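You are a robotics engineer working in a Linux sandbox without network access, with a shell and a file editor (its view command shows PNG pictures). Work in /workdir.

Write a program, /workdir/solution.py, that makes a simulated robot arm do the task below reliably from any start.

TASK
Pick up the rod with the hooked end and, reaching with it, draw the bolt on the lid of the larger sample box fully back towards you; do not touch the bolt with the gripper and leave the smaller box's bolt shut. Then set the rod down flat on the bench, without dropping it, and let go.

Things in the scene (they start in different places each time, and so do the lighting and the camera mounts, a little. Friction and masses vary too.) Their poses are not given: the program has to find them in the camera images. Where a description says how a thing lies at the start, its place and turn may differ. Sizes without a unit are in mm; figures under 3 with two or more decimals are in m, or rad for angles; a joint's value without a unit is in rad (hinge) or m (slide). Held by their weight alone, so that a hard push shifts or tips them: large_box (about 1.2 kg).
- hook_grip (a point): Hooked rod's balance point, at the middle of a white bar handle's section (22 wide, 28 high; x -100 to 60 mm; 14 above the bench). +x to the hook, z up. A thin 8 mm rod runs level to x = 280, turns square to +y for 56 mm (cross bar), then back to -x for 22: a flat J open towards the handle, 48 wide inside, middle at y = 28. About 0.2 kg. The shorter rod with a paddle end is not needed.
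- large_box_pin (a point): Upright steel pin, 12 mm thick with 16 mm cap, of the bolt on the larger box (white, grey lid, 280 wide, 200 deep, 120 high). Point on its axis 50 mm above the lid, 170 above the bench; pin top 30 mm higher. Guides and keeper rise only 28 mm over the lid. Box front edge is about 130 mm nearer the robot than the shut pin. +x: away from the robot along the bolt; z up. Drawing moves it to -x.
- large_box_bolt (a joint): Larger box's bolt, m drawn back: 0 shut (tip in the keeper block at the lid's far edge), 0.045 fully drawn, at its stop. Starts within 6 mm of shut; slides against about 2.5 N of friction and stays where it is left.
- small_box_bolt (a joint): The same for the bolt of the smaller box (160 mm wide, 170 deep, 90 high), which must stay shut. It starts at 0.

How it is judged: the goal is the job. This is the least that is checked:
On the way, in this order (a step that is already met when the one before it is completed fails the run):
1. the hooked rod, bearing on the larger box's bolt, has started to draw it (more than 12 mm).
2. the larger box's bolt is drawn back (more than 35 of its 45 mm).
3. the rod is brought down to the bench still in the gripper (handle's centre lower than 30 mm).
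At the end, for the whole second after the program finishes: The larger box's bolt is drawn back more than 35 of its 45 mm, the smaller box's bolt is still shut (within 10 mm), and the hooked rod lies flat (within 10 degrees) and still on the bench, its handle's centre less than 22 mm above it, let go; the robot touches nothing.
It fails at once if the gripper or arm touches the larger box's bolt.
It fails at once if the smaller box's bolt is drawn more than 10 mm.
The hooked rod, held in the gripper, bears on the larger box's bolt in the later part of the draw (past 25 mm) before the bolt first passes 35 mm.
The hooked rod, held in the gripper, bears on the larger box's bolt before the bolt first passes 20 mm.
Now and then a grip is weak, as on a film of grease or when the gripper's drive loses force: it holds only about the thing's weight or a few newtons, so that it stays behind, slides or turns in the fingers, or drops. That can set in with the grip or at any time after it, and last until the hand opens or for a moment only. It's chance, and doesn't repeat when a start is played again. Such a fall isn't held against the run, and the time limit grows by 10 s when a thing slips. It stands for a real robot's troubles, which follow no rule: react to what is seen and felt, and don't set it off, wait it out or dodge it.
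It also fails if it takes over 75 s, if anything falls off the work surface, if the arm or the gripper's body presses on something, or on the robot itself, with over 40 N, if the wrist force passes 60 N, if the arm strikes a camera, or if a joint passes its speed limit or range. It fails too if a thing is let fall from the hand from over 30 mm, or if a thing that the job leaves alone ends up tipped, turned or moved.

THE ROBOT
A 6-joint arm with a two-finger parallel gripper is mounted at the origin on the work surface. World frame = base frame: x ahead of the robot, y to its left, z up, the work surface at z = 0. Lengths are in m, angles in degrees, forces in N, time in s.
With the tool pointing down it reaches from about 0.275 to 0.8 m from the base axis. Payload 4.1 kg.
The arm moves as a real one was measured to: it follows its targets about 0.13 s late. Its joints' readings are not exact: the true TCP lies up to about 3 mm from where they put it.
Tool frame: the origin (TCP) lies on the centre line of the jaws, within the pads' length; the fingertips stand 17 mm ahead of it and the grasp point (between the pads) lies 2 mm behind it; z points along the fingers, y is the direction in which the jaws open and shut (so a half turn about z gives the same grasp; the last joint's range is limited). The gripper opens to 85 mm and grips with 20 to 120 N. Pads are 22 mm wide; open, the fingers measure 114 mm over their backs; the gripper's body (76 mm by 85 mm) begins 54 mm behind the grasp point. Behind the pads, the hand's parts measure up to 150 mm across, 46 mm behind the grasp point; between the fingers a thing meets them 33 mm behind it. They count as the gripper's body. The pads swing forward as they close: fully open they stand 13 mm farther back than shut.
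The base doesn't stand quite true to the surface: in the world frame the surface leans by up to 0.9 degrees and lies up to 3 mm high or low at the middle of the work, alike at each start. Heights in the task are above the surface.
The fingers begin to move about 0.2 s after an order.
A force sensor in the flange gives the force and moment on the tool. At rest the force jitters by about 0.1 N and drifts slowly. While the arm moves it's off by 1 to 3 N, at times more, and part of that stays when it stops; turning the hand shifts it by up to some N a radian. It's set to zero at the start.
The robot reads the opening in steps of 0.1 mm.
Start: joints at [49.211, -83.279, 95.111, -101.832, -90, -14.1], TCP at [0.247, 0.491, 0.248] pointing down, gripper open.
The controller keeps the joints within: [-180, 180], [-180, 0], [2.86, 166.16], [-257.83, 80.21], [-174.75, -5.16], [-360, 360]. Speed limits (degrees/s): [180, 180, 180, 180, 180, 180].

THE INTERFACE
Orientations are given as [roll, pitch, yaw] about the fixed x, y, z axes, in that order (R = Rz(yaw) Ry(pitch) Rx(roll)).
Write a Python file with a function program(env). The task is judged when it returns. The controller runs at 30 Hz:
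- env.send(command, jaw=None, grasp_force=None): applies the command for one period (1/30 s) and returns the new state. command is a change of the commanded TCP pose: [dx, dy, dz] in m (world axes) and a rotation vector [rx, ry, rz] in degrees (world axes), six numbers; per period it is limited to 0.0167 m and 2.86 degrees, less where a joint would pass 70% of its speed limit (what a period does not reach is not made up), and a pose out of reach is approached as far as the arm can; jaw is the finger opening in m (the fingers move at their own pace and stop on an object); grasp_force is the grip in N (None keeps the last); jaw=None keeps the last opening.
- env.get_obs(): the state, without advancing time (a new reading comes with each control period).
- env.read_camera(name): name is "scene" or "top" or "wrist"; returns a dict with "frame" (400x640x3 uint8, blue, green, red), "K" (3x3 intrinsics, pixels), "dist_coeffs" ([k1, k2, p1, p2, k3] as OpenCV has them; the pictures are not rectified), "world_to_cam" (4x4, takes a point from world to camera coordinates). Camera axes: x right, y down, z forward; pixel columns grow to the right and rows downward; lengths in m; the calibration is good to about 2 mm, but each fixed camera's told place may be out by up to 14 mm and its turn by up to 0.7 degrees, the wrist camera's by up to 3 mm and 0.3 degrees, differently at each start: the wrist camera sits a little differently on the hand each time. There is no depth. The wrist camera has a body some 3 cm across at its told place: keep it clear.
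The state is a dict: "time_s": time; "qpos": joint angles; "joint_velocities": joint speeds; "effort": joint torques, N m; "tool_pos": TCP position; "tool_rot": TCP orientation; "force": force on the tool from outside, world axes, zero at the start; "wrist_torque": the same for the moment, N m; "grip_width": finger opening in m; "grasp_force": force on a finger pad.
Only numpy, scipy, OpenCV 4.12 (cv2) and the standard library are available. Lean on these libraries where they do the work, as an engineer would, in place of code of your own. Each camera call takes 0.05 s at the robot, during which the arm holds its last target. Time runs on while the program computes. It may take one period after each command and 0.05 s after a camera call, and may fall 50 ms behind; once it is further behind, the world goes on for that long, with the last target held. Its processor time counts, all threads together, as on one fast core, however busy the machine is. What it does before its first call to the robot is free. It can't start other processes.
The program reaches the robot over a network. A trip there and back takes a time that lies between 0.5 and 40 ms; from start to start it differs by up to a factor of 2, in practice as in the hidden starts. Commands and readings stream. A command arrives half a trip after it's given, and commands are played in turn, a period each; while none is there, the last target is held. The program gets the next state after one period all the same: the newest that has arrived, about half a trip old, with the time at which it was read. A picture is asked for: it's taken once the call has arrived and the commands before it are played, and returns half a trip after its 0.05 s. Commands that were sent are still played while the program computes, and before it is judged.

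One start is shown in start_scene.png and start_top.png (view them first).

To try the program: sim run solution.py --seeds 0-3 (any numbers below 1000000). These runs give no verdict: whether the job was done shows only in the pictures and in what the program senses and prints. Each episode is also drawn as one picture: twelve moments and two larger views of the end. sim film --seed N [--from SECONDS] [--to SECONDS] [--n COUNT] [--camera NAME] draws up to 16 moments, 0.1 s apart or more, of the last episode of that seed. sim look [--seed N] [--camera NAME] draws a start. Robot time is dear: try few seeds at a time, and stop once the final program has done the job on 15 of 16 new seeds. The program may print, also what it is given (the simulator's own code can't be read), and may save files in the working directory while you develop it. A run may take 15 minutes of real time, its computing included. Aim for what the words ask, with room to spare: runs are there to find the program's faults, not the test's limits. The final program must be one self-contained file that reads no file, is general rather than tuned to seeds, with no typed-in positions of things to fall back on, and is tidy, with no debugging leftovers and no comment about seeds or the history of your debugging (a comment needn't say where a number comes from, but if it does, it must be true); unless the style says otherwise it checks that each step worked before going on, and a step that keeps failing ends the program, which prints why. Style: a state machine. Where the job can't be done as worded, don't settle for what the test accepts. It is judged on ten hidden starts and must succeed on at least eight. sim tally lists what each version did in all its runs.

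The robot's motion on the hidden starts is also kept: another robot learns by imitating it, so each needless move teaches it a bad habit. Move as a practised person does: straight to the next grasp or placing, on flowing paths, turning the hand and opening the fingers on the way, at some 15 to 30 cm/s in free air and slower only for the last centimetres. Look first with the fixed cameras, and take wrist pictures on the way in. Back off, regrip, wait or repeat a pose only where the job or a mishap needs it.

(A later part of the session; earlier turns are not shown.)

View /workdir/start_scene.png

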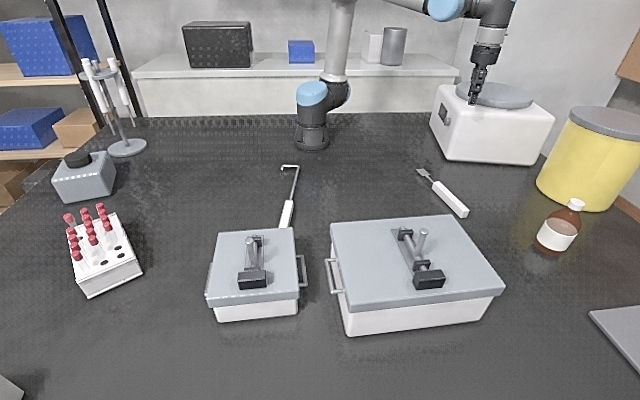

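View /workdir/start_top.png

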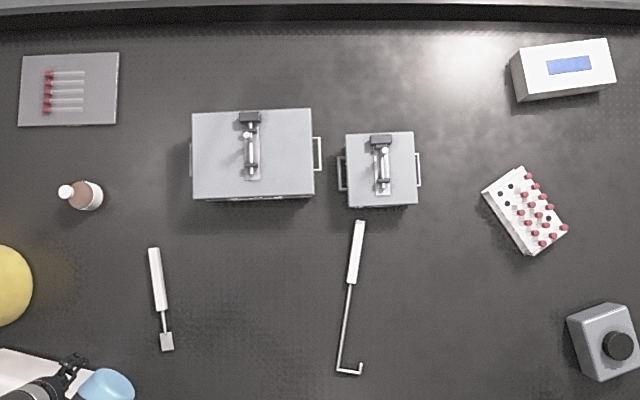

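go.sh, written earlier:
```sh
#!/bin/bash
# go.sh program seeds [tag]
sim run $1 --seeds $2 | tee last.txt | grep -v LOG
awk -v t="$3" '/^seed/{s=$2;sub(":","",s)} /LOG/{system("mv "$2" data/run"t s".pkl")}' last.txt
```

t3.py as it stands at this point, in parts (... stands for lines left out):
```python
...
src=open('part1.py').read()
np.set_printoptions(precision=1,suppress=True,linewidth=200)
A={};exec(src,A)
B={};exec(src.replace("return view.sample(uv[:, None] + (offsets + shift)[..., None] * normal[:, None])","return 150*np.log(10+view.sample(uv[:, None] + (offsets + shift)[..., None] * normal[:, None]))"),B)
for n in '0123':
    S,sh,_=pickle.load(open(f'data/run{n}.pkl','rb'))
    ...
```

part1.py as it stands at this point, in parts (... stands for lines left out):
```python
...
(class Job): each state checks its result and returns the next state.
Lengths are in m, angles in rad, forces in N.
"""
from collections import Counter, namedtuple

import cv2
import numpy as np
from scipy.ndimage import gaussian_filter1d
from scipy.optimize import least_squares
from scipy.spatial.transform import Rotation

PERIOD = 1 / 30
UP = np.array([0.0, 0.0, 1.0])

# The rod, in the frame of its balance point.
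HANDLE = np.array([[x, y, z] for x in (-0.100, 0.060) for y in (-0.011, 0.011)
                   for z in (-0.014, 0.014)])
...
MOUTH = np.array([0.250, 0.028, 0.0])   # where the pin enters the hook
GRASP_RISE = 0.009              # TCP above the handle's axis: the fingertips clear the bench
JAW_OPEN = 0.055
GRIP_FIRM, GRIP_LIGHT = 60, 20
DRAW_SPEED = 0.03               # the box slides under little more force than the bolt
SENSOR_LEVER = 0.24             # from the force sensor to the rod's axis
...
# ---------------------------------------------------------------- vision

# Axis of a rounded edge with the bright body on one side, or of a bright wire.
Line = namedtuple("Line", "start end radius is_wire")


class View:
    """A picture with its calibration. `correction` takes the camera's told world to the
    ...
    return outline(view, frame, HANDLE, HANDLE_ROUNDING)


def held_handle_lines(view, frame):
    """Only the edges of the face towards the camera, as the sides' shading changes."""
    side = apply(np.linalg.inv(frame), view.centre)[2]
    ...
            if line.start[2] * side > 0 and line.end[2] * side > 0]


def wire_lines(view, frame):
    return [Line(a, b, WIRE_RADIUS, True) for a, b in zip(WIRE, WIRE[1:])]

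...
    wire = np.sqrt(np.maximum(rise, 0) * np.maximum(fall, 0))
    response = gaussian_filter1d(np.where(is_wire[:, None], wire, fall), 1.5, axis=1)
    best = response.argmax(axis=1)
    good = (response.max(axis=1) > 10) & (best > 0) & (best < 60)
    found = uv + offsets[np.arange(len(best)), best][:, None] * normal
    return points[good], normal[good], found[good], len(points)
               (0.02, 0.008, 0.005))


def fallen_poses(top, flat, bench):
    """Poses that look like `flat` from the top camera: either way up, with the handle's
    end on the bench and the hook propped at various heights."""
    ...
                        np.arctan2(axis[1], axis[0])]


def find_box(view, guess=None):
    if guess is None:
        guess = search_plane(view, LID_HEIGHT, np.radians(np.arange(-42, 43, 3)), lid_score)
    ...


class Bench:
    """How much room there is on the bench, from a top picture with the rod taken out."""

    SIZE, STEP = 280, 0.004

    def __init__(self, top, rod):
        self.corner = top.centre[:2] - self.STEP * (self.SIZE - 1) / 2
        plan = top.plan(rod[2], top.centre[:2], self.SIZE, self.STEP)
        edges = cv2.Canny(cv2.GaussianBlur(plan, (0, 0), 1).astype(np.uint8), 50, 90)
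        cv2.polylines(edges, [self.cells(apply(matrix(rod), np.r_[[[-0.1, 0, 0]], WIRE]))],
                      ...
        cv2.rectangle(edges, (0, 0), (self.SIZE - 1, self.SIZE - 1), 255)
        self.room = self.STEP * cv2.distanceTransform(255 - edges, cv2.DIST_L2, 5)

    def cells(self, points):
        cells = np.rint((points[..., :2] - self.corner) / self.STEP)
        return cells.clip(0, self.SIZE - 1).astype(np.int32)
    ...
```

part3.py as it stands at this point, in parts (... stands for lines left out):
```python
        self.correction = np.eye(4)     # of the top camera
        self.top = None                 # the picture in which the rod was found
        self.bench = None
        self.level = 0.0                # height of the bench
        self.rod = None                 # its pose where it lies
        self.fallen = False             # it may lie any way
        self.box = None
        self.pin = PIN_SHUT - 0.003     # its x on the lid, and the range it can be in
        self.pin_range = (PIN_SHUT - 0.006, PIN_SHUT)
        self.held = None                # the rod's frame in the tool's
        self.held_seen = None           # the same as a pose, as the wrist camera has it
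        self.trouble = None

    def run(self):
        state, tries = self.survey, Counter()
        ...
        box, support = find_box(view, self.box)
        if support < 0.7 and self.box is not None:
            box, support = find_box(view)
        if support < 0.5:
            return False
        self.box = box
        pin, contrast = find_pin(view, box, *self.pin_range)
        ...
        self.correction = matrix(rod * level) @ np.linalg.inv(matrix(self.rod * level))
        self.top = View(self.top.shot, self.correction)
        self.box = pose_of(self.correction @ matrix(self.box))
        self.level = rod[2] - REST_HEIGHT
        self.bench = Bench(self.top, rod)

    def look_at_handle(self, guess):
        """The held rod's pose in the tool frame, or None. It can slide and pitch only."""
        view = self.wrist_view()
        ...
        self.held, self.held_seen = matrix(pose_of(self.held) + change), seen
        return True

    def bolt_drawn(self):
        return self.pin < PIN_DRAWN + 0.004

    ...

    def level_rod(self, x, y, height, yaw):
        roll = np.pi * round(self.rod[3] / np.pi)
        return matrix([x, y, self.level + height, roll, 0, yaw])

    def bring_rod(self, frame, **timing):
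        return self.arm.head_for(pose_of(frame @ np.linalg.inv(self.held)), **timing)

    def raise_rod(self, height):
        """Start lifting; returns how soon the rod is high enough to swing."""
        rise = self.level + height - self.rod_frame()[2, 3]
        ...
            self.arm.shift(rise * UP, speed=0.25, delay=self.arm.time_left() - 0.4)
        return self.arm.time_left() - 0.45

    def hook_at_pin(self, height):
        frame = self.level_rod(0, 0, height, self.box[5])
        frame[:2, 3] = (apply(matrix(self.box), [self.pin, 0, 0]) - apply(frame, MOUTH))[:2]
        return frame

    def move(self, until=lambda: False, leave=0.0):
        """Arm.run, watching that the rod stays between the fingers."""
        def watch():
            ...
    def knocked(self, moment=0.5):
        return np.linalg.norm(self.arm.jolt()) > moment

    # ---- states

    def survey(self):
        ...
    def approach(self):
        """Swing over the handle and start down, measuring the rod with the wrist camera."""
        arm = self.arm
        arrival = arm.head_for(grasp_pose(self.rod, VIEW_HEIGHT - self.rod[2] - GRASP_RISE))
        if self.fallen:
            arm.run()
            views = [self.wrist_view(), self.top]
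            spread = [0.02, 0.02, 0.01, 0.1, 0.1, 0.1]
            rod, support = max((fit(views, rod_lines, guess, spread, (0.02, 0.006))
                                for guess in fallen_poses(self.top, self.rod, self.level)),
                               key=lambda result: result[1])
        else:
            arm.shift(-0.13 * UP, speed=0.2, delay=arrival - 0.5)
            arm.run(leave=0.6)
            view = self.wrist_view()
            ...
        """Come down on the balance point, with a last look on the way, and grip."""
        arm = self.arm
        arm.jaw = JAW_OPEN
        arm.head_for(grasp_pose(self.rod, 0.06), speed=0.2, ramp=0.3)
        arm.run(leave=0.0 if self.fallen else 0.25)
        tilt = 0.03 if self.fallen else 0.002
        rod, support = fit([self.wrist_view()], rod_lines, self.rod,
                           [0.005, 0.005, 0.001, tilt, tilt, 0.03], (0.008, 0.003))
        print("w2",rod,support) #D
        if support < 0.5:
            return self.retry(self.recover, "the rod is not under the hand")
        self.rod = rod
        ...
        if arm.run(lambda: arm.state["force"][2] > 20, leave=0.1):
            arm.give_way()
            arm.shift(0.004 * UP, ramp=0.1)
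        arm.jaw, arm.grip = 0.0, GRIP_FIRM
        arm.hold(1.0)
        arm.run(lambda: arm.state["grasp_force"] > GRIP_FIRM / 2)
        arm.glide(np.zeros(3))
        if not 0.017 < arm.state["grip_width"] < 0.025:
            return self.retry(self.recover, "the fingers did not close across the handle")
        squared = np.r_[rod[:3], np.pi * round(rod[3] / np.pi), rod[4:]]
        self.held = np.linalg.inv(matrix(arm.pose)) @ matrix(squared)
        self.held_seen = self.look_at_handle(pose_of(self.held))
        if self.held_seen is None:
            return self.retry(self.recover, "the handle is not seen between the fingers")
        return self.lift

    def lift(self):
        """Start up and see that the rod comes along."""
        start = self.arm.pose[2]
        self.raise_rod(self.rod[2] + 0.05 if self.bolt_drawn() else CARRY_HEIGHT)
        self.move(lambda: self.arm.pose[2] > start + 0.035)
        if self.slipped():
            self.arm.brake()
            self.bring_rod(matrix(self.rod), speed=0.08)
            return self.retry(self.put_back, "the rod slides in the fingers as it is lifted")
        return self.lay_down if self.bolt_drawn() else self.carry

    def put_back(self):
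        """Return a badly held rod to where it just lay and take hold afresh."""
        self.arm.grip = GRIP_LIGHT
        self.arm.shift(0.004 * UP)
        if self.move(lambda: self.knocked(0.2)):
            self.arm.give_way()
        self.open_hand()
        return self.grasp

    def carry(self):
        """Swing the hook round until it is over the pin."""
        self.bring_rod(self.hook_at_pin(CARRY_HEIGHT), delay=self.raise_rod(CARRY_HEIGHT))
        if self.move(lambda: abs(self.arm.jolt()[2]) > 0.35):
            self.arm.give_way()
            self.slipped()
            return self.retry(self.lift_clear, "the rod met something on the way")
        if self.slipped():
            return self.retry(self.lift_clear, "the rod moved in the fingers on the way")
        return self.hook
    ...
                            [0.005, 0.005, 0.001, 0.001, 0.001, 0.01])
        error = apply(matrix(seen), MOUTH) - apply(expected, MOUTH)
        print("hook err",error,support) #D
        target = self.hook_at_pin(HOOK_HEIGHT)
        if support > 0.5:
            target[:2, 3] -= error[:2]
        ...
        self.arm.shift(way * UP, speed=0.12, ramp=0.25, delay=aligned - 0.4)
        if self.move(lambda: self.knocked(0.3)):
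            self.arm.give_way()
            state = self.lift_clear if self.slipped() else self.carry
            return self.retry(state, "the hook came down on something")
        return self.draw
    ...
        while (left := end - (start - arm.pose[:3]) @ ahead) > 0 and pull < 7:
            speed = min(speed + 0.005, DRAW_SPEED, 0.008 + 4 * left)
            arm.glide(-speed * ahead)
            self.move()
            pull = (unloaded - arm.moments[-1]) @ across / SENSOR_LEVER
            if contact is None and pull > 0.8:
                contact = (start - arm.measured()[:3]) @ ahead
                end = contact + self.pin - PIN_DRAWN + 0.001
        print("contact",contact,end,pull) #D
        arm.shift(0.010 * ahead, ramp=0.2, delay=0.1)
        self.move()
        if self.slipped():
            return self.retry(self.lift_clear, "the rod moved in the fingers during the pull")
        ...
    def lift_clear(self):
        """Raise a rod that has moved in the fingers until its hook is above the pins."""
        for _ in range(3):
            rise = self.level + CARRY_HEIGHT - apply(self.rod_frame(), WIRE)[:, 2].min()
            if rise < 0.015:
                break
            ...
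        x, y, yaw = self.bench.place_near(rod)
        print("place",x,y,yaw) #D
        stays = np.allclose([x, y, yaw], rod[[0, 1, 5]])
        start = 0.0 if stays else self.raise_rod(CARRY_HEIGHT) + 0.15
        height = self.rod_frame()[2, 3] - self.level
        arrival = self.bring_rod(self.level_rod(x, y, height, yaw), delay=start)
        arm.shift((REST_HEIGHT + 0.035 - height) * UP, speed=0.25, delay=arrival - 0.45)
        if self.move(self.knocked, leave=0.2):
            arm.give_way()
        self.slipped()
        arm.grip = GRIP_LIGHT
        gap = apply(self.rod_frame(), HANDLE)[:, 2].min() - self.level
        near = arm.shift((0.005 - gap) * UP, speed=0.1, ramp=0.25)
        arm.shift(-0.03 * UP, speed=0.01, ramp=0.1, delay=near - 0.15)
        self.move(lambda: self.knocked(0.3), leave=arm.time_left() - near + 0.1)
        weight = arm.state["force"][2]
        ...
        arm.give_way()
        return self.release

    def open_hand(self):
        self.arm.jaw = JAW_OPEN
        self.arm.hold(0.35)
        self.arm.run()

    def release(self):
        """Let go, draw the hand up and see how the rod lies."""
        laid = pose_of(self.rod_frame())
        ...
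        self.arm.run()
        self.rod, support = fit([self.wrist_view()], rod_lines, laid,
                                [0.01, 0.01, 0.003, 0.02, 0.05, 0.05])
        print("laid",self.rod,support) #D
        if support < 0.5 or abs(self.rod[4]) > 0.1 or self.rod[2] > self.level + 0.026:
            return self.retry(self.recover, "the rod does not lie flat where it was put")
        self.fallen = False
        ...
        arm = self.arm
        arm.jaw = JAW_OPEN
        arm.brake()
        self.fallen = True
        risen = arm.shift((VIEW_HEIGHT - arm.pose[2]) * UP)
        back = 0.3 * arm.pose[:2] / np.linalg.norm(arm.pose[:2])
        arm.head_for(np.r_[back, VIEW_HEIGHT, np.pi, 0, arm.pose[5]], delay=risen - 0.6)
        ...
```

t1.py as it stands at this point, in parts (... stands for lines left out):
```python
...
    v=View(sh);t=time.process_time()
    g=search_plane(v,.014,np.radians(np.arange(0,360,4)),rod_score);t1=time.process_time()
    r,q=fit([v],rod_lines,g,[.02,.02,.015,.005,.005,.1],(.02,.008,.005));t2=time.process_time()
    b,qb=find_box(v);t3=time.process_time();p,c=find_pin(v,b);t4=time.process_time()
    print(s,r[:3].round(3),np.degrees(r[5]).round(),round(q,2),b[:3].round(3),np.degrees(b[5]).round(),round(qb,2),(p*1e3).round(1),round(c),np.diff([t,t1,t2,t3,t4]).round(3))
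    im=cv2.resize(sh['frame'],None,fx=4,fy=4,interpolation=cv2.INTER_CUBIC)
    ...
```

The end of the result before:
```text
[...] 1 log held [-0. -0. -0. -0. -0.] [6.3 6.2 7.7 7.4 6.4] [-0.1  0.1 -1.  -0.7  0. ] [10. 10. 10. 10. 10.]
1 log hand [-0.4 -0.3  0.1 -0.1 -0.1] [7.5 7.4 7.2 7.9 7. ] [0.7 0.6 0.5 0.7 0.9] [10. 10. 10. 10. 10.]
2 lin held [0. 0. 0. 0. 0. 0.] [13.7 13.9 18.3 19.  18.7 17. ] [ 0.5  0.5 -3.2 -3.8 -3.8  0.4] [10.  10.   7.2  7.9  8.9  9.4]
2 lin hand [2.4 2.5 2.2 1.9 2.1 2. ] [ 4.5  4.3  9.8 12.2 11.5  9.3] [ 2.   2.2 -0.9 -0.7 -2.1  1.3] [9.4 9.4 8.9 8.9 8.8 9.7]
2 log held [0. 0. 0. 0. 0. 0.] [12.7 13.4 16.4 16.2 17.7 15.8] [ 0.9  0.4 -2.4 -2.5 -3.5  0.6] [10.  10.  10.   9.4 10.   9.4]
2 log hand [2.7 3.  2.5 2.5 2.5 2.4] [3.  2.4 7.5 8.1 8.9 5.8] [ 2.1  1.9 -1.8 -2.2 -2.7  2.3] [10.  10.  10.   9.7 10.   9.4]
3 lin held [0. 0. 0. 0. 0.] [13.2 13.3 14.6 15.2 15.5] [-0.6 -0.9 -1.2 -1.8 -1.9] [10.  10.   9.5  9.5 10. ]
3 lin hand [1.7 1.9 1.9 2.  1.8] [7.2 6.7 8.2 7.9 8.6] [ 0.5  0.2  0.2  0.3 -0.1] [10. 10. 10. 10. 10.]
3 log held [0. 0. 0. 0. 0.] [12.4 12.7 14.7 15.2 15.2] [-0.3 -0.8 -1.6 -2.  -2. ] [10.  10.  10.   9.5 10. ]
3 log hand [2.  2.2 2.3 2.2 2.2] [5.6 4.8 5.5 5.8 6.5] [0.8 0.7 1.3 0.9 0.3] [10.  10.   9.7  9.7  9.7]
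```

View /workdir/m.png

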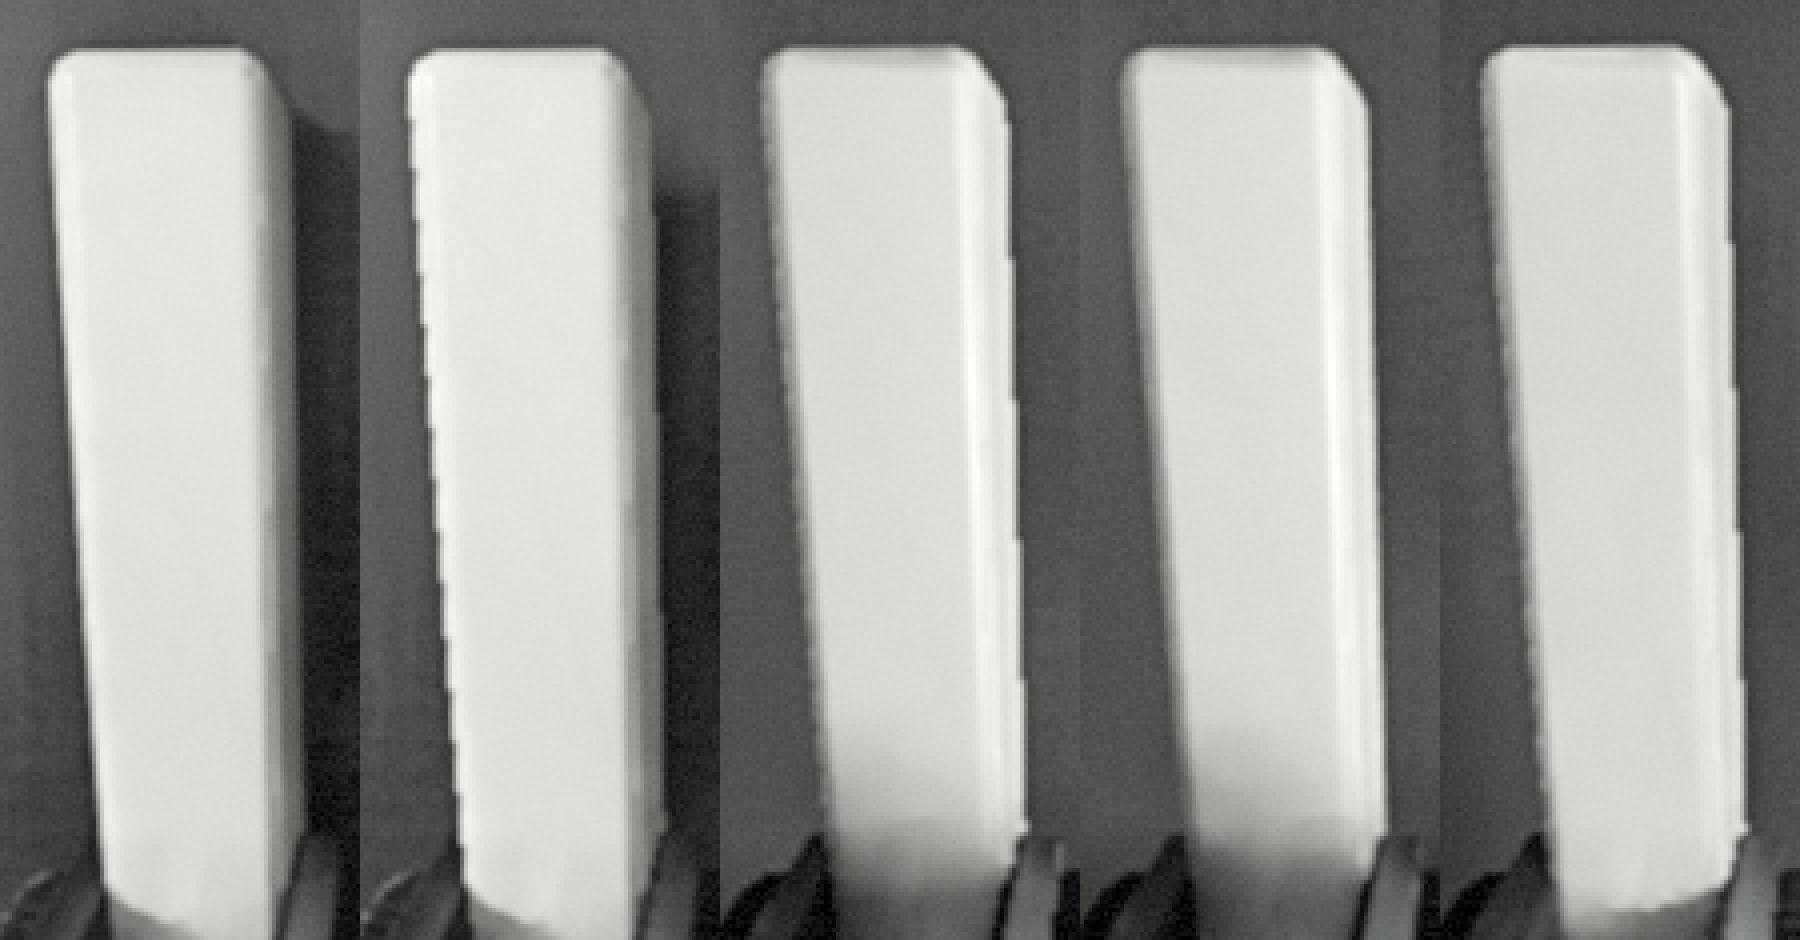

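```bash
cd /workdir; cat > ed.py <<'E'
def edit(f,*pairs):
    s=open(f).read()
    for a,b in zip(pairs[::2],pairs[1::2]):
        if isinstance(a,tuple):
            i=s.index(a[0]);j=s.index(a[1],i);s=s[:i]+b+s[j:]
        else:
            assert s.count(a)==1,(a,s.count(a));s=s.replace(a,b)
    open(f,'w').write(s)
E
python3 - <<'E'
from ed import edit
edit('part1.py',
"        return view.sample(uv[:, None] + (offsets + shift)[..., None] * normal[:, None])",
"        across = uv[:, None] + (offsets + shift)[..., None] * normal[:, None]\n        return np.log(10 + view.sample(across))",
"response.max(axis=1) > 10","response.max(axis=1) > 0.06",
("def held_handle_lines","def wire_lines"),"",
"GRIP_FIRM, GRIP_LIGHT = 60, 20","GRIP = 40",
"UP = np.array([0.0, 0.0, 1.0])\n","UP = np.array([0.0, 0.0, 1.0])\nBENCH_SLOPE = np.array([0.0, -0.015])   # in the base frame, as the wrist camera measures it\n",
("def fallen_poses","def find_box"),'''def propped_poses(top, flat, bench_height):
    """Poses that look like `flat` from the top camera, with the handle's end on the bench
    and the hook propped up at various heights."""
    ends = apply(matrix(flat), [[HANDLE[0, 0], 0, 0], WIRE[1]])
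    for prop in np.arange(0, 0.26, 0.05):
        heights = bench_height + REST_HEIGHT + np.array([0, prop])
        shares = (heights - top.centre[2]) / (ends[:, 2] - top.centre[2])
        butt, tip = top.centre + shares[:, None] * (ends - top.centre)
        axis = (tip - butt) / np.linalg.norm(tip - butt)
        yield np.r_[butt - HANDLE[0, 0] * axis, 0, -np.arcsin(axis[2]),
                    np.arctan2(axis[1], axis[0])]


''',
'''"""How much room there is on the bench, from a top picture with the rod taken out."""''','''"""The bench's height, from the rod lying on it, and its free room, from a top picture."""''',
"    def __init__(self, top, rod):\n","    def __init__(self, top, rod):\n        self.datum = rod[:3] - REST_HEIGHT * UP\n",
"    def cells(self",'''    def height(self, point):
        return self.datum[2] + BENCH_SLOPE @ (point[:2] - self.datum[:2])

    def cells(self''')
edit('part2.py',"    def jolt(",'''    def time_to_rise(self, short_of):
        """How soon the tool will be within `short_of` of its goal's height."""
        to_go = np.cumsum(self.steps[::-1, 2])
        return np.count_nonzero(to_go > short_of) * PERIOD

    def jolt(''')
edit('part3.py',
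"        self.level = 0.0                # height of the bench\n","",
"        self.level = rod[2] - REST_HEIGHT\n","",
"        self.held_seen = None           # the same as a pose, as the wrist camera has it\n",
"        self.held_seen = None           # the same as a pose, as the wrist camera has it\n        self.slip = np.zeros(6)         # how that pose has changed since the grip\n",
("    def look_at_handle","    def bolt_drawn"),'''    def look_at_handle(self, guess, play):
        """The held rod's pose in the tool frame, or None. Across the jaws it may differ
        from the guess by no more than `play`."""
        view = self.wrist_view()
        view = View(view.shot, np.linalg.inv(view.hand[0]), (np.eye(4), view.hand[1]))
        spread = [0.03, play, 0.02, 1e-4, 0.3, 5 * play]

        def attempt(start):
            pose, support = fit([view], handle_lines, start, spread, (0.010, 0.003))
            end = [line for line in handle_lines(view, matrix(pose))
                   if line.start[0] < 0 and line.start[1] != line.end[1]]
            end_seen = end and len(trace(view, matrix(pose), end, 0.001)[0]) > 1
            return pose, support if end_seen else 0.7 * support

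        pose, support = attempt(guess)
        if support < 0.75:
            starts = [guess + [-slide, 0, 0, 0, pitch, 0]
                      for slide in (0, 0.02, 0.04) for pitch in (0, -0.3, -0.6, 0.3)]
            pose, support = max(map(attempt, starts), key=lambda result: round(result[1], 1))
        print("handle",pose,support) #D
        return pose if support > 0.5 else None

    def grip_failing(self, slide=0.007, turn=0.09):
        """Note how the rod has moved in the fingers; True if by too much, or if the
        fingers have lost their force."""
        seen = self.look_at_handle(self.held_seen, play=0.0002)
        change = np.zeros(6) if seen is None else seen - self.held_seen
        if np.linalg.norm(change[:3]) > 0.0025 or abs(change[4]) > 0.03:
            self.held, self.held_seen = matrix(pose_of(self.held) + change), seen
            self.slip = self.slip + change
        return (np.linalg.norm(self.slip[:3]) > slide or abs(self.slip[4]) > turn
                or self.arm.state["grasp_force"] < GRIP / 2)

    def locate_fallen_rod(self):
        """Triangulate the rod from wrist pictures taken beside it and above it."""
        arm = self.arm
        above = grasp_pose(self.rod, VIEW_HEIGHT - self.rod[2])
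        aside = np.r_[0.11 * matrix(self.rod)[:3, 1], 0, 0, 0]
        views = []
        for pose in (max(above + aside, above - aside, key=lambda p: -abs(np.hypot(*p[:2]) - 0.4)),
                     above):
            arm.head_for(pose)
            arm.run(leave=0.1)
            views.append(self.wrist_view())

        def best(views, guesses, spread, reaches):
            return max((fit(views, rod_lines, guess, spread, reaches) for guess in guesses),
                       key=lambda result: result[1])

        rod, support = best(views, propped_poses(self.top, self.rod, self.bench.height(self.rod)),
                            [0.02, 0.02, 0.02, 0.02, 0.1, 0.1], (0.02, 0.008, 0.004))
        print("tri",rod,support) #D
        rolls = [np.r_[rod[:3], roll, rod[4:]] for roll in (0, np.pi, np.pi / 2)]
        rod[3] = best([self.top], rolls, [0.01, 0.01, 0.001, 0.001, 0.001, 0.02],
                      (0.012, 0.005))[0][3]
        return fit(views, rod_lines, rod, [0.01, 0.01, 0.01, 0.02, 0.1, 0.1], (0.008, 0.003))

''',
"self.level + height, roll","self.bench.height([x, y]) + height, roll",
("    def raise_rod","    def hook_at_pin"),'''    def rod_height(self):
        middle = self.rod_frame()[:3, 3]
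        return middle[2] - self.bench.height(middle)

    def raise_rod(self, height):
        """Start lifting; returns how soon the rod is high enough to swing."""
        arm = self.arm
        rise = height - self.rod_height()
        if rise > 0.005:
            arm.shift(rise * UP, speed=0.25, ramp=0.3, delay=arm.time_left() - 0.3)
        by_boxes = apply(self.rod_frame(), MOUTH)[0] > self.box[0] - 0.2
        return arm.time_to_rise(0.02 if by_boxes else 0.09) - 0.1

''',
("        arrival = arm.head_for(grasp_pose","            arm.shift(-0.13"),'''        if self.fallen:
            rod, support = self.locate_fallen_rod()
        else:
            arrival = arm.head_for(grasp_pose(self.rod, VIEW_HEIGHT - self.rod[2] - GRASP_RISE))
''',
("        arm.head_for(grasp_pose(self.rod, 0.06)","        tilt ="),'''        if np.linalg.norm((grasp_pose(self.rod) - arm.pose)[:3]) > 0.1:
            arm.head_for(grasp_pose(self.rod, 0.05), speed=0.15, ramp=0.3,
                         delay=arm.time_left() - 0.5)
        arm.run(leave=0.2)
''',
"[0.005, 0.005, 0.001, tilt, tilt, 0.03], (0.008, 0.003))","[0.005, 0.005, 0.0005, tilt, tilt, 0.03], (0.014, 0.004))",
"tilt = 0.03 if","tilt = 0.01 if",
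'''        if support < 0.5:
            return self.retry(self.recover, "the rod is not under''','''        if support < 0.6 or rod[2] < self.bench.height(rod) + REST_HEIGHT - 0.006:
            return self.retry(self.recover, "the rod is not under''',
"0.0, GRIP_FIRM","0.0, GRIP","GRIP_FIRM / 2","GRIP / 2",
"self.look_at_handle(pose_of(self.held))\n","self.look_at_handle(pose_of(self.held), play=0.003)\n        self.slip = np.zeros(6)\n",
("    def lift(self)","    def carry"),'''    def lift(self):
        """Start up and see that the rod comes along."""
        arm = self.arm
        start = arm.pose[2]
        self.raise_rod(self.rod_height() + 0.04 if self.bolt_drawn() else CARRY_HEIGHT)
        arm.run(lambda: arm.pose[2] > start + 0.03 or arm.state["grasp_force"] < GRIP / 2)
        if self.hand_empty() or self.grip_failing(slide=0.003, turn=0.04):
            return self.retry(self.put_back, "the grip does not hold as the rod is lifted")
        return self.lay_down if self.bolt_drawn() else self.carry

    def put_back(self):
        """Return a badly held rod to where it just lay, to take hold afresh."""
        arm = self.arm
        arm.brake()
        if not self.hand_empty():
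            with suppress(Dropped):
                self.touch_down(apply(matrix(self.rod), HANDLE)[:, 2].min())
        arm.brake()
        self.open_hand()
        return self.grasp

''',
'''            self.slipped()
            return self.retry(self.lift_clear, "the rod met something on the way")
        if self.slipped():''','''            self.grip_failing()
            return self.retry(self.lift_clear, "the rod met something on the way")
        if self.grip_failing():''',
("        target = self.hook_at_pin(HOOK","        if self.move"),'''        target = self.hook_at_pin(CARRY_HEIGHT)
        if support > 0.5:
            target[:2, 3] -= error[:2]
        aligned = self.bring_rod(target, speed=0.1, ramp=0.2)
        self.arm.shift((HOOK_HEIGHT - CARRY_HEIGHT) * UP, speed=0.12, ramp=0.25,
                       delay=aligned - 0.4)
''',
"self.lift_clear if self.slipped()","self.lift_clear if self.grip_failing()",
"        if self.slipped():\n            return self.retry(self.lift_clear, \"the rod moved in the fingers during","        if self.grip_failing():\n            return self.retry(self.lift_clear, \"the rod moved in the fingers during",
"rise = self.level + CARRY_HEIGHT - apply","rise = CARRY_HEIGHT - apply",
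"            self.move()\n            self.slipped()","            self.move()\n            self.grip_failing()",
("        start = 0.0 if stays","    def open_hand"),'''        start = 0.0 if stays else self.raise_rod(CARRY_HEIGHT)
        height = self.rod_height()
        arrival = self.bring_rod(self.level_rod(x, y, height, yaw), delay=start)
        arm.shift((REST_HEIGHT + 0.04 - height) * UP, speed=0.25, delay=arrival - 0.45)
        if self.move(self.knocked, leave=0.2):
            arm.give_way()
        if not self.touch_down(self.bench.height([x, y])):
            return self.retry(self.lay_down, "the bench was not felt under the rod")
        return self.release

''',
("    def open_hand","    def release"),"",
("    def move(self","    # ---- states"),'''    def hand_empty(self):
        return self.arm.state["grip_width"] < 0.015

    def move(self, until=lambda: False, leave=0.0):
        """Arm.run, watching that the rod stays between the fingers."""
        def watch():
            if self.hand_empty():
                raise Dropped
            return until()

        return self.arm.run(watch, leave)

    def knocked(self, moment=0.5):
        return np.linalg.norm(self.arm.jolt()) > moment

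    def touch_down(self, surface):
        """Lower the handle to a surface, the last millimetres slowly; True once it is felt."""
        arm = self.arm
        self.grip_failing()
        gap = apply(self.rod_frame(), HANDLE)[:, 2].min() - surface
        near = arm.shift((0.006 - gap) * UP, speed=0.1, ramp=0.25)
        arm.shift(-0.025 * UP, speed=0.01, ramp=0.1, delay=near - 0.15)
        felt = self.move(lambda: self.knocked(0.4), leave=arm.time_left() - near - 0.1)
        weight = arm.state["force"][2]
        felt = felt or self.move(lambda: self.knocked(0.25) or arm.state["force"][2] > weight + 6)
        print("touch",(matrix(arm.measured())@self.held)[2,3]-surface) #D
        arm.give_way()
        return felt

    def open_hand(self):
        arm = self.arm
        arm.jaw = JAW_OPEN
        arm.hold(1.0)
        arm.run(lambda: arm.state["grip_width"] > 0.035)

''',
"self.rod[2] > self.level + 0.026:","height > REST_HEIGHT + 0.007:",
'''        print("laid"''','''        height = self.rod[2] - self.bench.height(self.rod)
        print("laid"''',
"        self.fallen = True\n","        self.fallen = self.bench is not None\n",
)
edit('part1.py',"namedtuple\n\nimport","namedtuple\nfrom contextlib import suppress\n\nimport")
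E
sed -i 's/p,c=find_pin(v,b)/p,c=find_pin(v,b,.024,.03);p=np.array([p,0])/' t1.py; python3 t1.py | awk '{print}' | cut -c1-100 | head -50
cat part1.py part2.py part3.py logwrap.py > dev.py; ./go.sh dev.py 4-7
```

```text
0 [ 0.481 -0.3    0.022] 170.0 1.0 [0.719 0.179 0.135] -12.0 0.85 [23.  0.] 23 [0.12  0.021 0.054 0.
1 [ 0.478 -0.195  0.01 ] 198.0 0.99 [ 0.699 -0.148  0.127] 9.0 0.92 [30.5  0. ] 63 [0.148 0.027 0.06
2 [ 0.526 -0.214  0.028] 193.0 1.0 [0.715 0.172 0.134] -10.0 0.92 [24.5  0. ] 31 [0.172 0.024 0.076 
3 [ 0.494 -0.227  0.025] 179.0 1.0 [ 0.719 -0.157  0.134] 3.0 0.93 [30.  0.] 58 [0.176 0.028 0.074 0
4 [ 0.475 -0.143  0.015] 205.0 0.99 [0.693 0.232 0.13 ] -4.0 0.93 [27.5  0. ] 23 [0.175 0.02  0.041 
5 [ 0.481 -0.198  0.011] 200.0 0.99 [ 0.708 -0.156  0.136] -2.0 0.91 [24.5  0. ] 34 [0.099 0.017 0.0
6 [ 0.411 -0.09   0.011] 210.0 0.99 [0.703 0.239 0.136] -1.0 0.99 [27.  0.] 45 [0.101 0.018 0.052 0.
7 [ 0.477 -0.187  0.03 ] 189.0 1.0 [ 0.719 -0.132  0.134] -0.0 0.98 [26.5  0. ] 70 [0.168 0.027 0.07
8 [ 0.494 -0.133  0.009] 191.0 0.99 [0.702 0.224 0.148] 3.0 0.91 [26.  0.] 48 [0.165 0.027 0.073 0.0
9 [ 0.481 -0.206  0.009] 191.0 0.98 [ 0.701 -0.121  0.124] 7.0 0.93 [27.5  0. ] 56 [0.187 0.022 0.04
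10 [ 0.544 -0.145 -0.011] 193.0 1.0 [0.742 0.178 0.128] -9.0 0.97 [20.  0.] 29 [0.114 0.019 0.046 0.
11 [ 0.448 -0.233  0.006] 165.0 0.98 [0.665 0.233 0.125] -4.0 0.93 [25.  0.] 35 [0.098 0.014 0.067 0
12 [ 0.483 -0.198  0.008] 177.0 0.99 [ 0.725 -0.125  0.125] -6.0 0.91 [23.5  0. ] 43 [0.177 0.025 0.
13 [ 0.464 -0.186 -0.001] 183.0 1.0 [ 0.694 -0.165  0.127] -7.0 0.95 [20.5  0. ] 34 [0.161 0.025 0.0
14 [ 0.53  -0.168  0.006] 208.0 1.0 [ 0.754 -0.106  0.133] 5.0 0.85 [24.  0.] 56 [0.174 0.031 0.078 
15 [ 0.531 -0.089  0.008] 197.0 1.0 [0.736 0.177 0.125] -5.0 0.82 [23.  0.] 67 [0.185 0.026 0.074 0.
16 [ 0.461 -0.191  0.021] 200.0 0.99 [ 0.723 -0.171  0.133] 4.0 0.85 [26.5  0. ] 42 [0.172 0.024 0.0
17 [ 0.454 -0.197  0.005] 199.0 1.0 [0.717 0.204 0.139] -5.0 0.86 [25.  0.] 11 [0.161 0.028 0.078 0.
18 [ 0.47  -0.15   0.002] 203.0 0.99 [ 0.705 -0.209  0.139] -15.0 0.86 [28.  0.] 50 [0.175 0.033 0.0
19 [ 0.47  -0.205  0.001] 194.0 0.99 [ 0.715 -0.083  0.121] -7.0 0.94 [23.  0.] 57 [0.149 0.025 0.07
20 [ 0.5   -0.151  0.   ] 179.0 1.0 [ 0.726 -0.139  0.133] 2.0 0.92 [24.5  0. ] 60 [0.176 0.028 0.07
21 [ 0.464 -0.125  0.018] 179.0 1.0 [0.721 0.184 0.14 ] -13.0 0.9 [26.5  0. ] 56 [0.177 0.026 0.062 
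22 [ 0.497 -0.274  0.039] 171.0 1.0 [ 0.727 -0.105  0.145] 11.0 0.83 [26.5  0. ] 64 [0.158 0.021 0.0
23 [ 0.494 -0.124 -0.009] 199.0 1.0 [0.72  0.249 0.13 ] -4.0 0.87 [24.  0.] 54 [0.151 0.022 0.061 0.
24 [ 0.477 -0.21   0.014] 175.0 0.99 [ 0.711 -0.204  0.135] -3.0 0.79 [23.5  0. ] 55 [0.094 0.016 0.
25 [ 0.491 -0.063 -0.002] 209.0 1.0 [0.7   0.191 0.12 ] -4.0 0.97 [26.  0.] 55 [0.092 0.014 0.056 0.
26 [ 0.516 -0.176 -0.008] 182.0 0.99 [0.693 0.117 0.12 ] 1.0 0.95 [25.  0.] 50 [0.092 0.015 0.042 0.
27 [ 0.52  -0.277  0.002] 186.0 0.99 [ 0.763 -0.116  0.12 ] 1.0 0.98 [22.5  0. ] 62 [0.172 0.026 0.0
28 [ 0.489 -0.086  0.003] 171.0 1.0 [0.72  0.156 0.122] -13.0 0.93 [23.  0.] 69 [0.177 0.027 0.078 0
29 [ 0.475 -0.199  0.032] 205.0 1.0 [0.662 0.172 0.133] -2.0 0.87 [27.5  0. ] 55 [0.174 0.025 0.081 
30 [ 0.438 -0.189  0.028] 176.0 0.99 [0.677 0.154 0.134] 5.0 0.88 [26.  0.] 51 [0.184 0.028 0.076 0.
31 [ 0.477 -0.024  0.009] 185.0 1.0 [ 0.702 -0.186  0.134] -9.0 0.84 [31.  0.] 42 [0.173 0.023 0.079
32 [ 0.519 -0.135  0.02 ] 205.0 1.0 [ 0.759 -0.076  0.141] -1.0 0.93 [23.5  0. ] 65 [0.158 0.021 0.0
33 [ 0.5   -0.206  0.026] 179.0 0.99 [ 0.747 -0.164  0.15 ] -2.0 0.74 [22.5  0. ] 54 [0.175 0.027 0.
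34 [ 0.504 -0.155 -0.002] 175.0 1.0 [0.653 0.167 0.117] -3.0 0.91 [22.5  0. ] 48 [0.171 0.028 0.071 
35 [ 0.485 -0.259  0.034] 183.0 1.0 [ 0.703 -0.173  0.152] 5.0 0.91 [24.5  0. ] 43 [0.172 0.029 0.07
36 [ 0.466 -0.211  0.001] 202.0 1.0 [0.694 0.213 0.142] 3.0 0.92 [26.5  0. ] 63 [0.103 0.015 0.041 0
37 [ 0.457 -0.242  0.03 ] 161.0 0.99 [ 0.688 -0.175  0.141] 7.0 0.93 [29.5  0. ] 19 [0.145 0.017 0.0
38 [ 0.488 -0.316  0.006] 179.0 0.99 [0.704 0.129 0.128] -5.0 0.98 [25.  0.] 37 [0.1   0.017 0.046 0
39 [ 0.511 -0.161 -0.003] 184.0 1.0 [ 0.74  -0.11   0.112] -1.0 0.88 [24.  0.] 55 [0.168 0.027 0.066
40 [ 0.404 -0.299  0.012] 165.0 0.99 [ 0.681 -0.095  0.128] -1.0 1.0 [25.  0.] 58 [0.154 0.022 0.068
41 [ 0.517 -0.068  0.031] 185.0 1.0 [0.759 0.203 0.14 ] 8.0 0.9 [25.  0.] 50 [0.155 0.024 0.065 0.00
42 [ 0.459 -0.061  0.013] 205.0 1.0 [0.722 0.156 0.142] -7.0 0.95 [25.5  0. ] 53 [0.137 0.018 0.059 
43 [ 0.504 -0.173  0.027] 172.0 0.99 [0.709 0.108 0.148] -1.0 0.99 [24.  0.] 21 [0.137 0.019 0.062 0
44 [ 0.528 -0.227  0.01 ] 191.0 1.0 [0.682 0.216 0.121] 17.0 0.87 [25.  0.] 50 [0.142 0.02  0.061 0.
45 [ 0.506 -0.173  0.032] 188.0 0.99 [0.702 0.138 0.145] 7.0 0.82 [27.  0.] 69 [0.14  0.024 0.065 0.
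46 [ 0.531 -0.111  0.003] 181.0 1.0 [0.718 0.138 0.133] -3.0 0.91 [22.5  0. ] 34 [0.137 0.02  0.063 
47 [ 0.523 -0.138  0.023] 193.0 0.99 [0.726 0.191 0.138] -11.0 0.94 [26.5  0. ] 50 [0.16  0.02  0.06
seed 4: ran (16.71 s, 0.12 s of it while the program computed)
  peaks (forces smoothed over 0.04 s; joint_speed as a share of its limit): {'wrist_N': 13.78, 'joint_speed': 0.33}
  printed:
    top rod [ 0.485  -0.1477  0.0119 -0.0032  0.0025  3.6036] 0.9902912621359223
    box [ 0.6926  0.2321  0.1333  0.0006  0.0001 -0.0466] 0.927536231884058 pin 0.027500000000000007 23.263868
    w1 [ 0.4943 -0.1515  0.0167  0.0105  0.0017  3.626 ] 0.9857142857142858
    w2 [ 0.494  -0.1514  0.0156  0.0094  0.0022  3.623 ] 0.9672131147540983
    handle [-0.0002  0.0015  0.0092  3.1416  0.0071  3.1365] 1.0
    handle [-0.0003  0.0017  0.009   3.1416  0.006   3.1367] 1.0
    handle [-0.0003  0.0016  0.0083  3.1416  0.0124  3.1367] 1.0
    box [ 0.693   0.232   0.1411  0.001   0.0003 -0.0246] 0.9347826086956522 pin 0.027000000000000007 12.927414
    hook err [-0.0044 -0.0053 -0.0001] 1.0
    contact 0.015760416321994482 0.05876041632199449 2.6554808826163017
    handle [-0.0004  0.0016  0.0084  3.1416  0.0138  3.1367] 1.0
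    box [ 0.6917  0.2323  0.1394  0.0015  0.0007 -0.0235] 0.9202898550724637 pin -0.013999999999999995 55.410034
    dragged 0.0013093177957583801
    place 0.4247925608575092 0.11597550654535621 -0.5481636542602064
    handle [-0.0003  0.0016  0.0087  3.1416  0.0192  3.1365] 1.0
    touch 0.01307507645531197
    laid [ 0.4253  0.1166  0.012  -0.0022 -0.0322 -0.5372] 1.0
    Done: the bolt is drawn and the rod lies on the bench.
seed 5: ran (16.39 s, 0.16 s of it while the program computed)
  peaks (forces smoothed over 0.04 s; joint_speed as a share of its limit): {'wrist_N': 19.19, 'joint_speed': 0.44}
  printed:
    top rod [ 0.4773 -0.2195  0.0122 -0.0028  0.0018  3.4875] 0.9902912621359223
    box [ 0.7051 -0.1759  0.1331  0.0001 -0.0004 -0.0399] 0.8913043478260869 pin 0.025500000000000005 33.284664
    w1 [ 0.4678 -0.2262  0.0226  0.008   0.001   3.5009] 0.8333333333333334
    w2 [ 0.4744 -0.2243  0.0227  0.0085  0.0011  3.4989] 0.8679245283018868
    handle [ 0.0075  0.0027  0.0115  3.1416  0.0174 -3.1458] 1.0
    handle [ 0.0073  0.0028  0.0108  3.1416  0.0276 -3.146 ] 1.0
    handle [ 0.0075  0.0028  0.0122  3.1416  0.0148 -3.1457] 1.0
    box [ 0.6946 -0.1793  0.1469  0.0002 -0.0006 -0.0259] 0.8623188405797102 pin 0.024000000000000004 24.242722
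    hook err [-0.0073 -0.009  -0.0001] 0.8372093023255814
    contact 0.0023155931186639406 0.042315593118663945 2.780214492107256
    handle [ 0.0075  0.0029  0.0117  3.1416  0.0189 -3.1456] 1.0
    box [ 0.6939 -0.1793  0.1475  0.0004 -0.0008 -0.0233] 0.8768115942028986 pin -0.013499999999999995 57.62006
    dragged 0.0006865263431977686
    place 0.3677746091503792 -0.11662368357029088 0.4976710116575978
    handle [ 0.0074  0.0028  0.0123  3.1416  0.0144 -3.1457] 1.0
    touch 0.013803143348034317
    laid [ 0.3599 -0.118   0.0196  0.0079  0.0131  0.4946] 0.9821428571428571
    Done: the bolt is drawn and the rod lies on the bench.
seed 6: ran (16.55 s, 0.13 s of it while the program computed)
  peaks (forces smoothed over 0.04 s; joint_speed as a share of its limit): {'wrist_N': 14.79, 'joint_speed': 0.33}
  printed:
    top rod [ 0.4226 -0.1268  0.0216 -0.0037  0.0008  3.706 ] 0.9902912621359223
    box [ 0.7047  0.214   0.1256 -0.0004 -0.0003  0.0121] 0.9927536231884058 pin 0.02950000000000001 45.60653
    w1 [ 0.4253 -0.1211  0.0212  0.0105  0.0017  3.7102] 0.9710144927536232
    w2 [ 0.425  -0.1212  0.021   0.0096  0.0017  3.704 ] 0.9444444444444444
    handle [-0.0002  0.0027  0.0094  3.1416  0.0133 -3.1469] 1.0
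    handle [-0.0002  0.0028  0.009   3.1416  0.0204 -3.1469] 0.9714285714285714
    handle [-0.0001  0.0026  0.0087  3.1416  0.0205 -3.1467] 0.7714285714285715
    box [ 0.7048  0.2168  0.1338 -0.0004 -0.0004  0.0167] 0.8913043478260869 pin 0.02900000000000001 29.204016
    hook err [-0.0055 -0.0039 -0.0001] 0.9302325581395349
    contact 0.01901374549225967 0.06401374549225967 3.6001416501767616
    handle [-0.0001  0.0027  0.0087  3.1416  0.0168 -3.1469] 0.9142857142857143
    box [ 0.7037  0.2149  0.1368 -0.     -0.0001  0.021 ] 0.9347826086956522 pin -0.015499999999999996 34.238503
    dragged 0.0011011048477965746
    place 0.3605433446569115 0.11310284091139197 -0.5069005300875848
    handle [-0.0003  0.0028  0.0089  3.1416  0.018  -3.1469] 1.0
    touch 0.013968243959452604
    laid [ 0.3616  0.115   0.0182 -0.0016 -0.0212 -0.4988] 1.0
    Done: the bolt is drawn and the rod lies on the bench.
seed 7: ran (17.25 s, 0.15 s of it while the program computed)
  peaks (forces smoothed over 0.04 s; joint_speed as a share of its limit): {'wrist_N': 16.1, 'joint_speed': 0.43}
  printed:
    top rod [ 0.4926 -0.1948  0.0127 -0.0015  0.0023  3.343 ] 1.0
    box [ 0.7303 -0.1274  0.1245 -0.0001  0.      0.0452] 0.9347826086956522 pin 0.026000000000000006 71.981026
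    w1 [ 0.4903 -0.1894  0.0203  0.0088  0.0016  3.352 ] 0.9855072463768116
    w2 [ 0.49   -0.1895  0.0208  0.0104  0.0018  3.3474] 0.9622641509433962
    handle [-0.0006  0.0013  0.0076 -3.1416  0.0125 -3.1465] 1.0
    handle [-0.0006  0.0013  0.0076 -3.1416  0.0137 -3.1465] 1.0
    handle [-0.0003  0.001   0.0086 -3.1416  0.0205 -3.1469] 1.0
    box [ 0.7265 -0.1197  0.1342 -0.0002 -0.      0.0534] 0.8333333333333334 pin 0.026500000000000006 39.34034
    hook err [-0.0036 -0.0005 -0.0001] 1.0
    contact 0.018828635265115058 0.06132863526511506 2.7277269811055933
    handle [-0.0003  0.0011  0.009  -3.1416  0.0145 -3.147 ] 0.9117647058823529
    box [ 0.7252 -0.1195  0.1362 -0.0002 -0.0002  0.0537] 0.782608695652174 pin -0.015499999999999996 59.102684
    dragged 0.0013563811824250926
    place 0.3070334732077698 -0.21179817613697233 -0.12115538140732651
    handle [-0.0003  0.0011  0.0089 -3.1416  0.0113 -3.1469] 0.9705882352941176
    touch 0.013713682440666376
    laid [ 0.307  -0.2114  0.0206  0.0031 -0.0083 -0.1142] 1.0
    Done: the bolt is drawn and the rod lies on the bench.
seed 4 drawn, picture: /workdir/pics/film_14_4.png
seed 5 drawn, picture: /workdir/pics/film_14_5.png
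seed 6 drawn, picture: /workdir/pics/film_14_6.png
seed 7 drawn, picture: /workdir/pics/film_14_7.png
4 run
```

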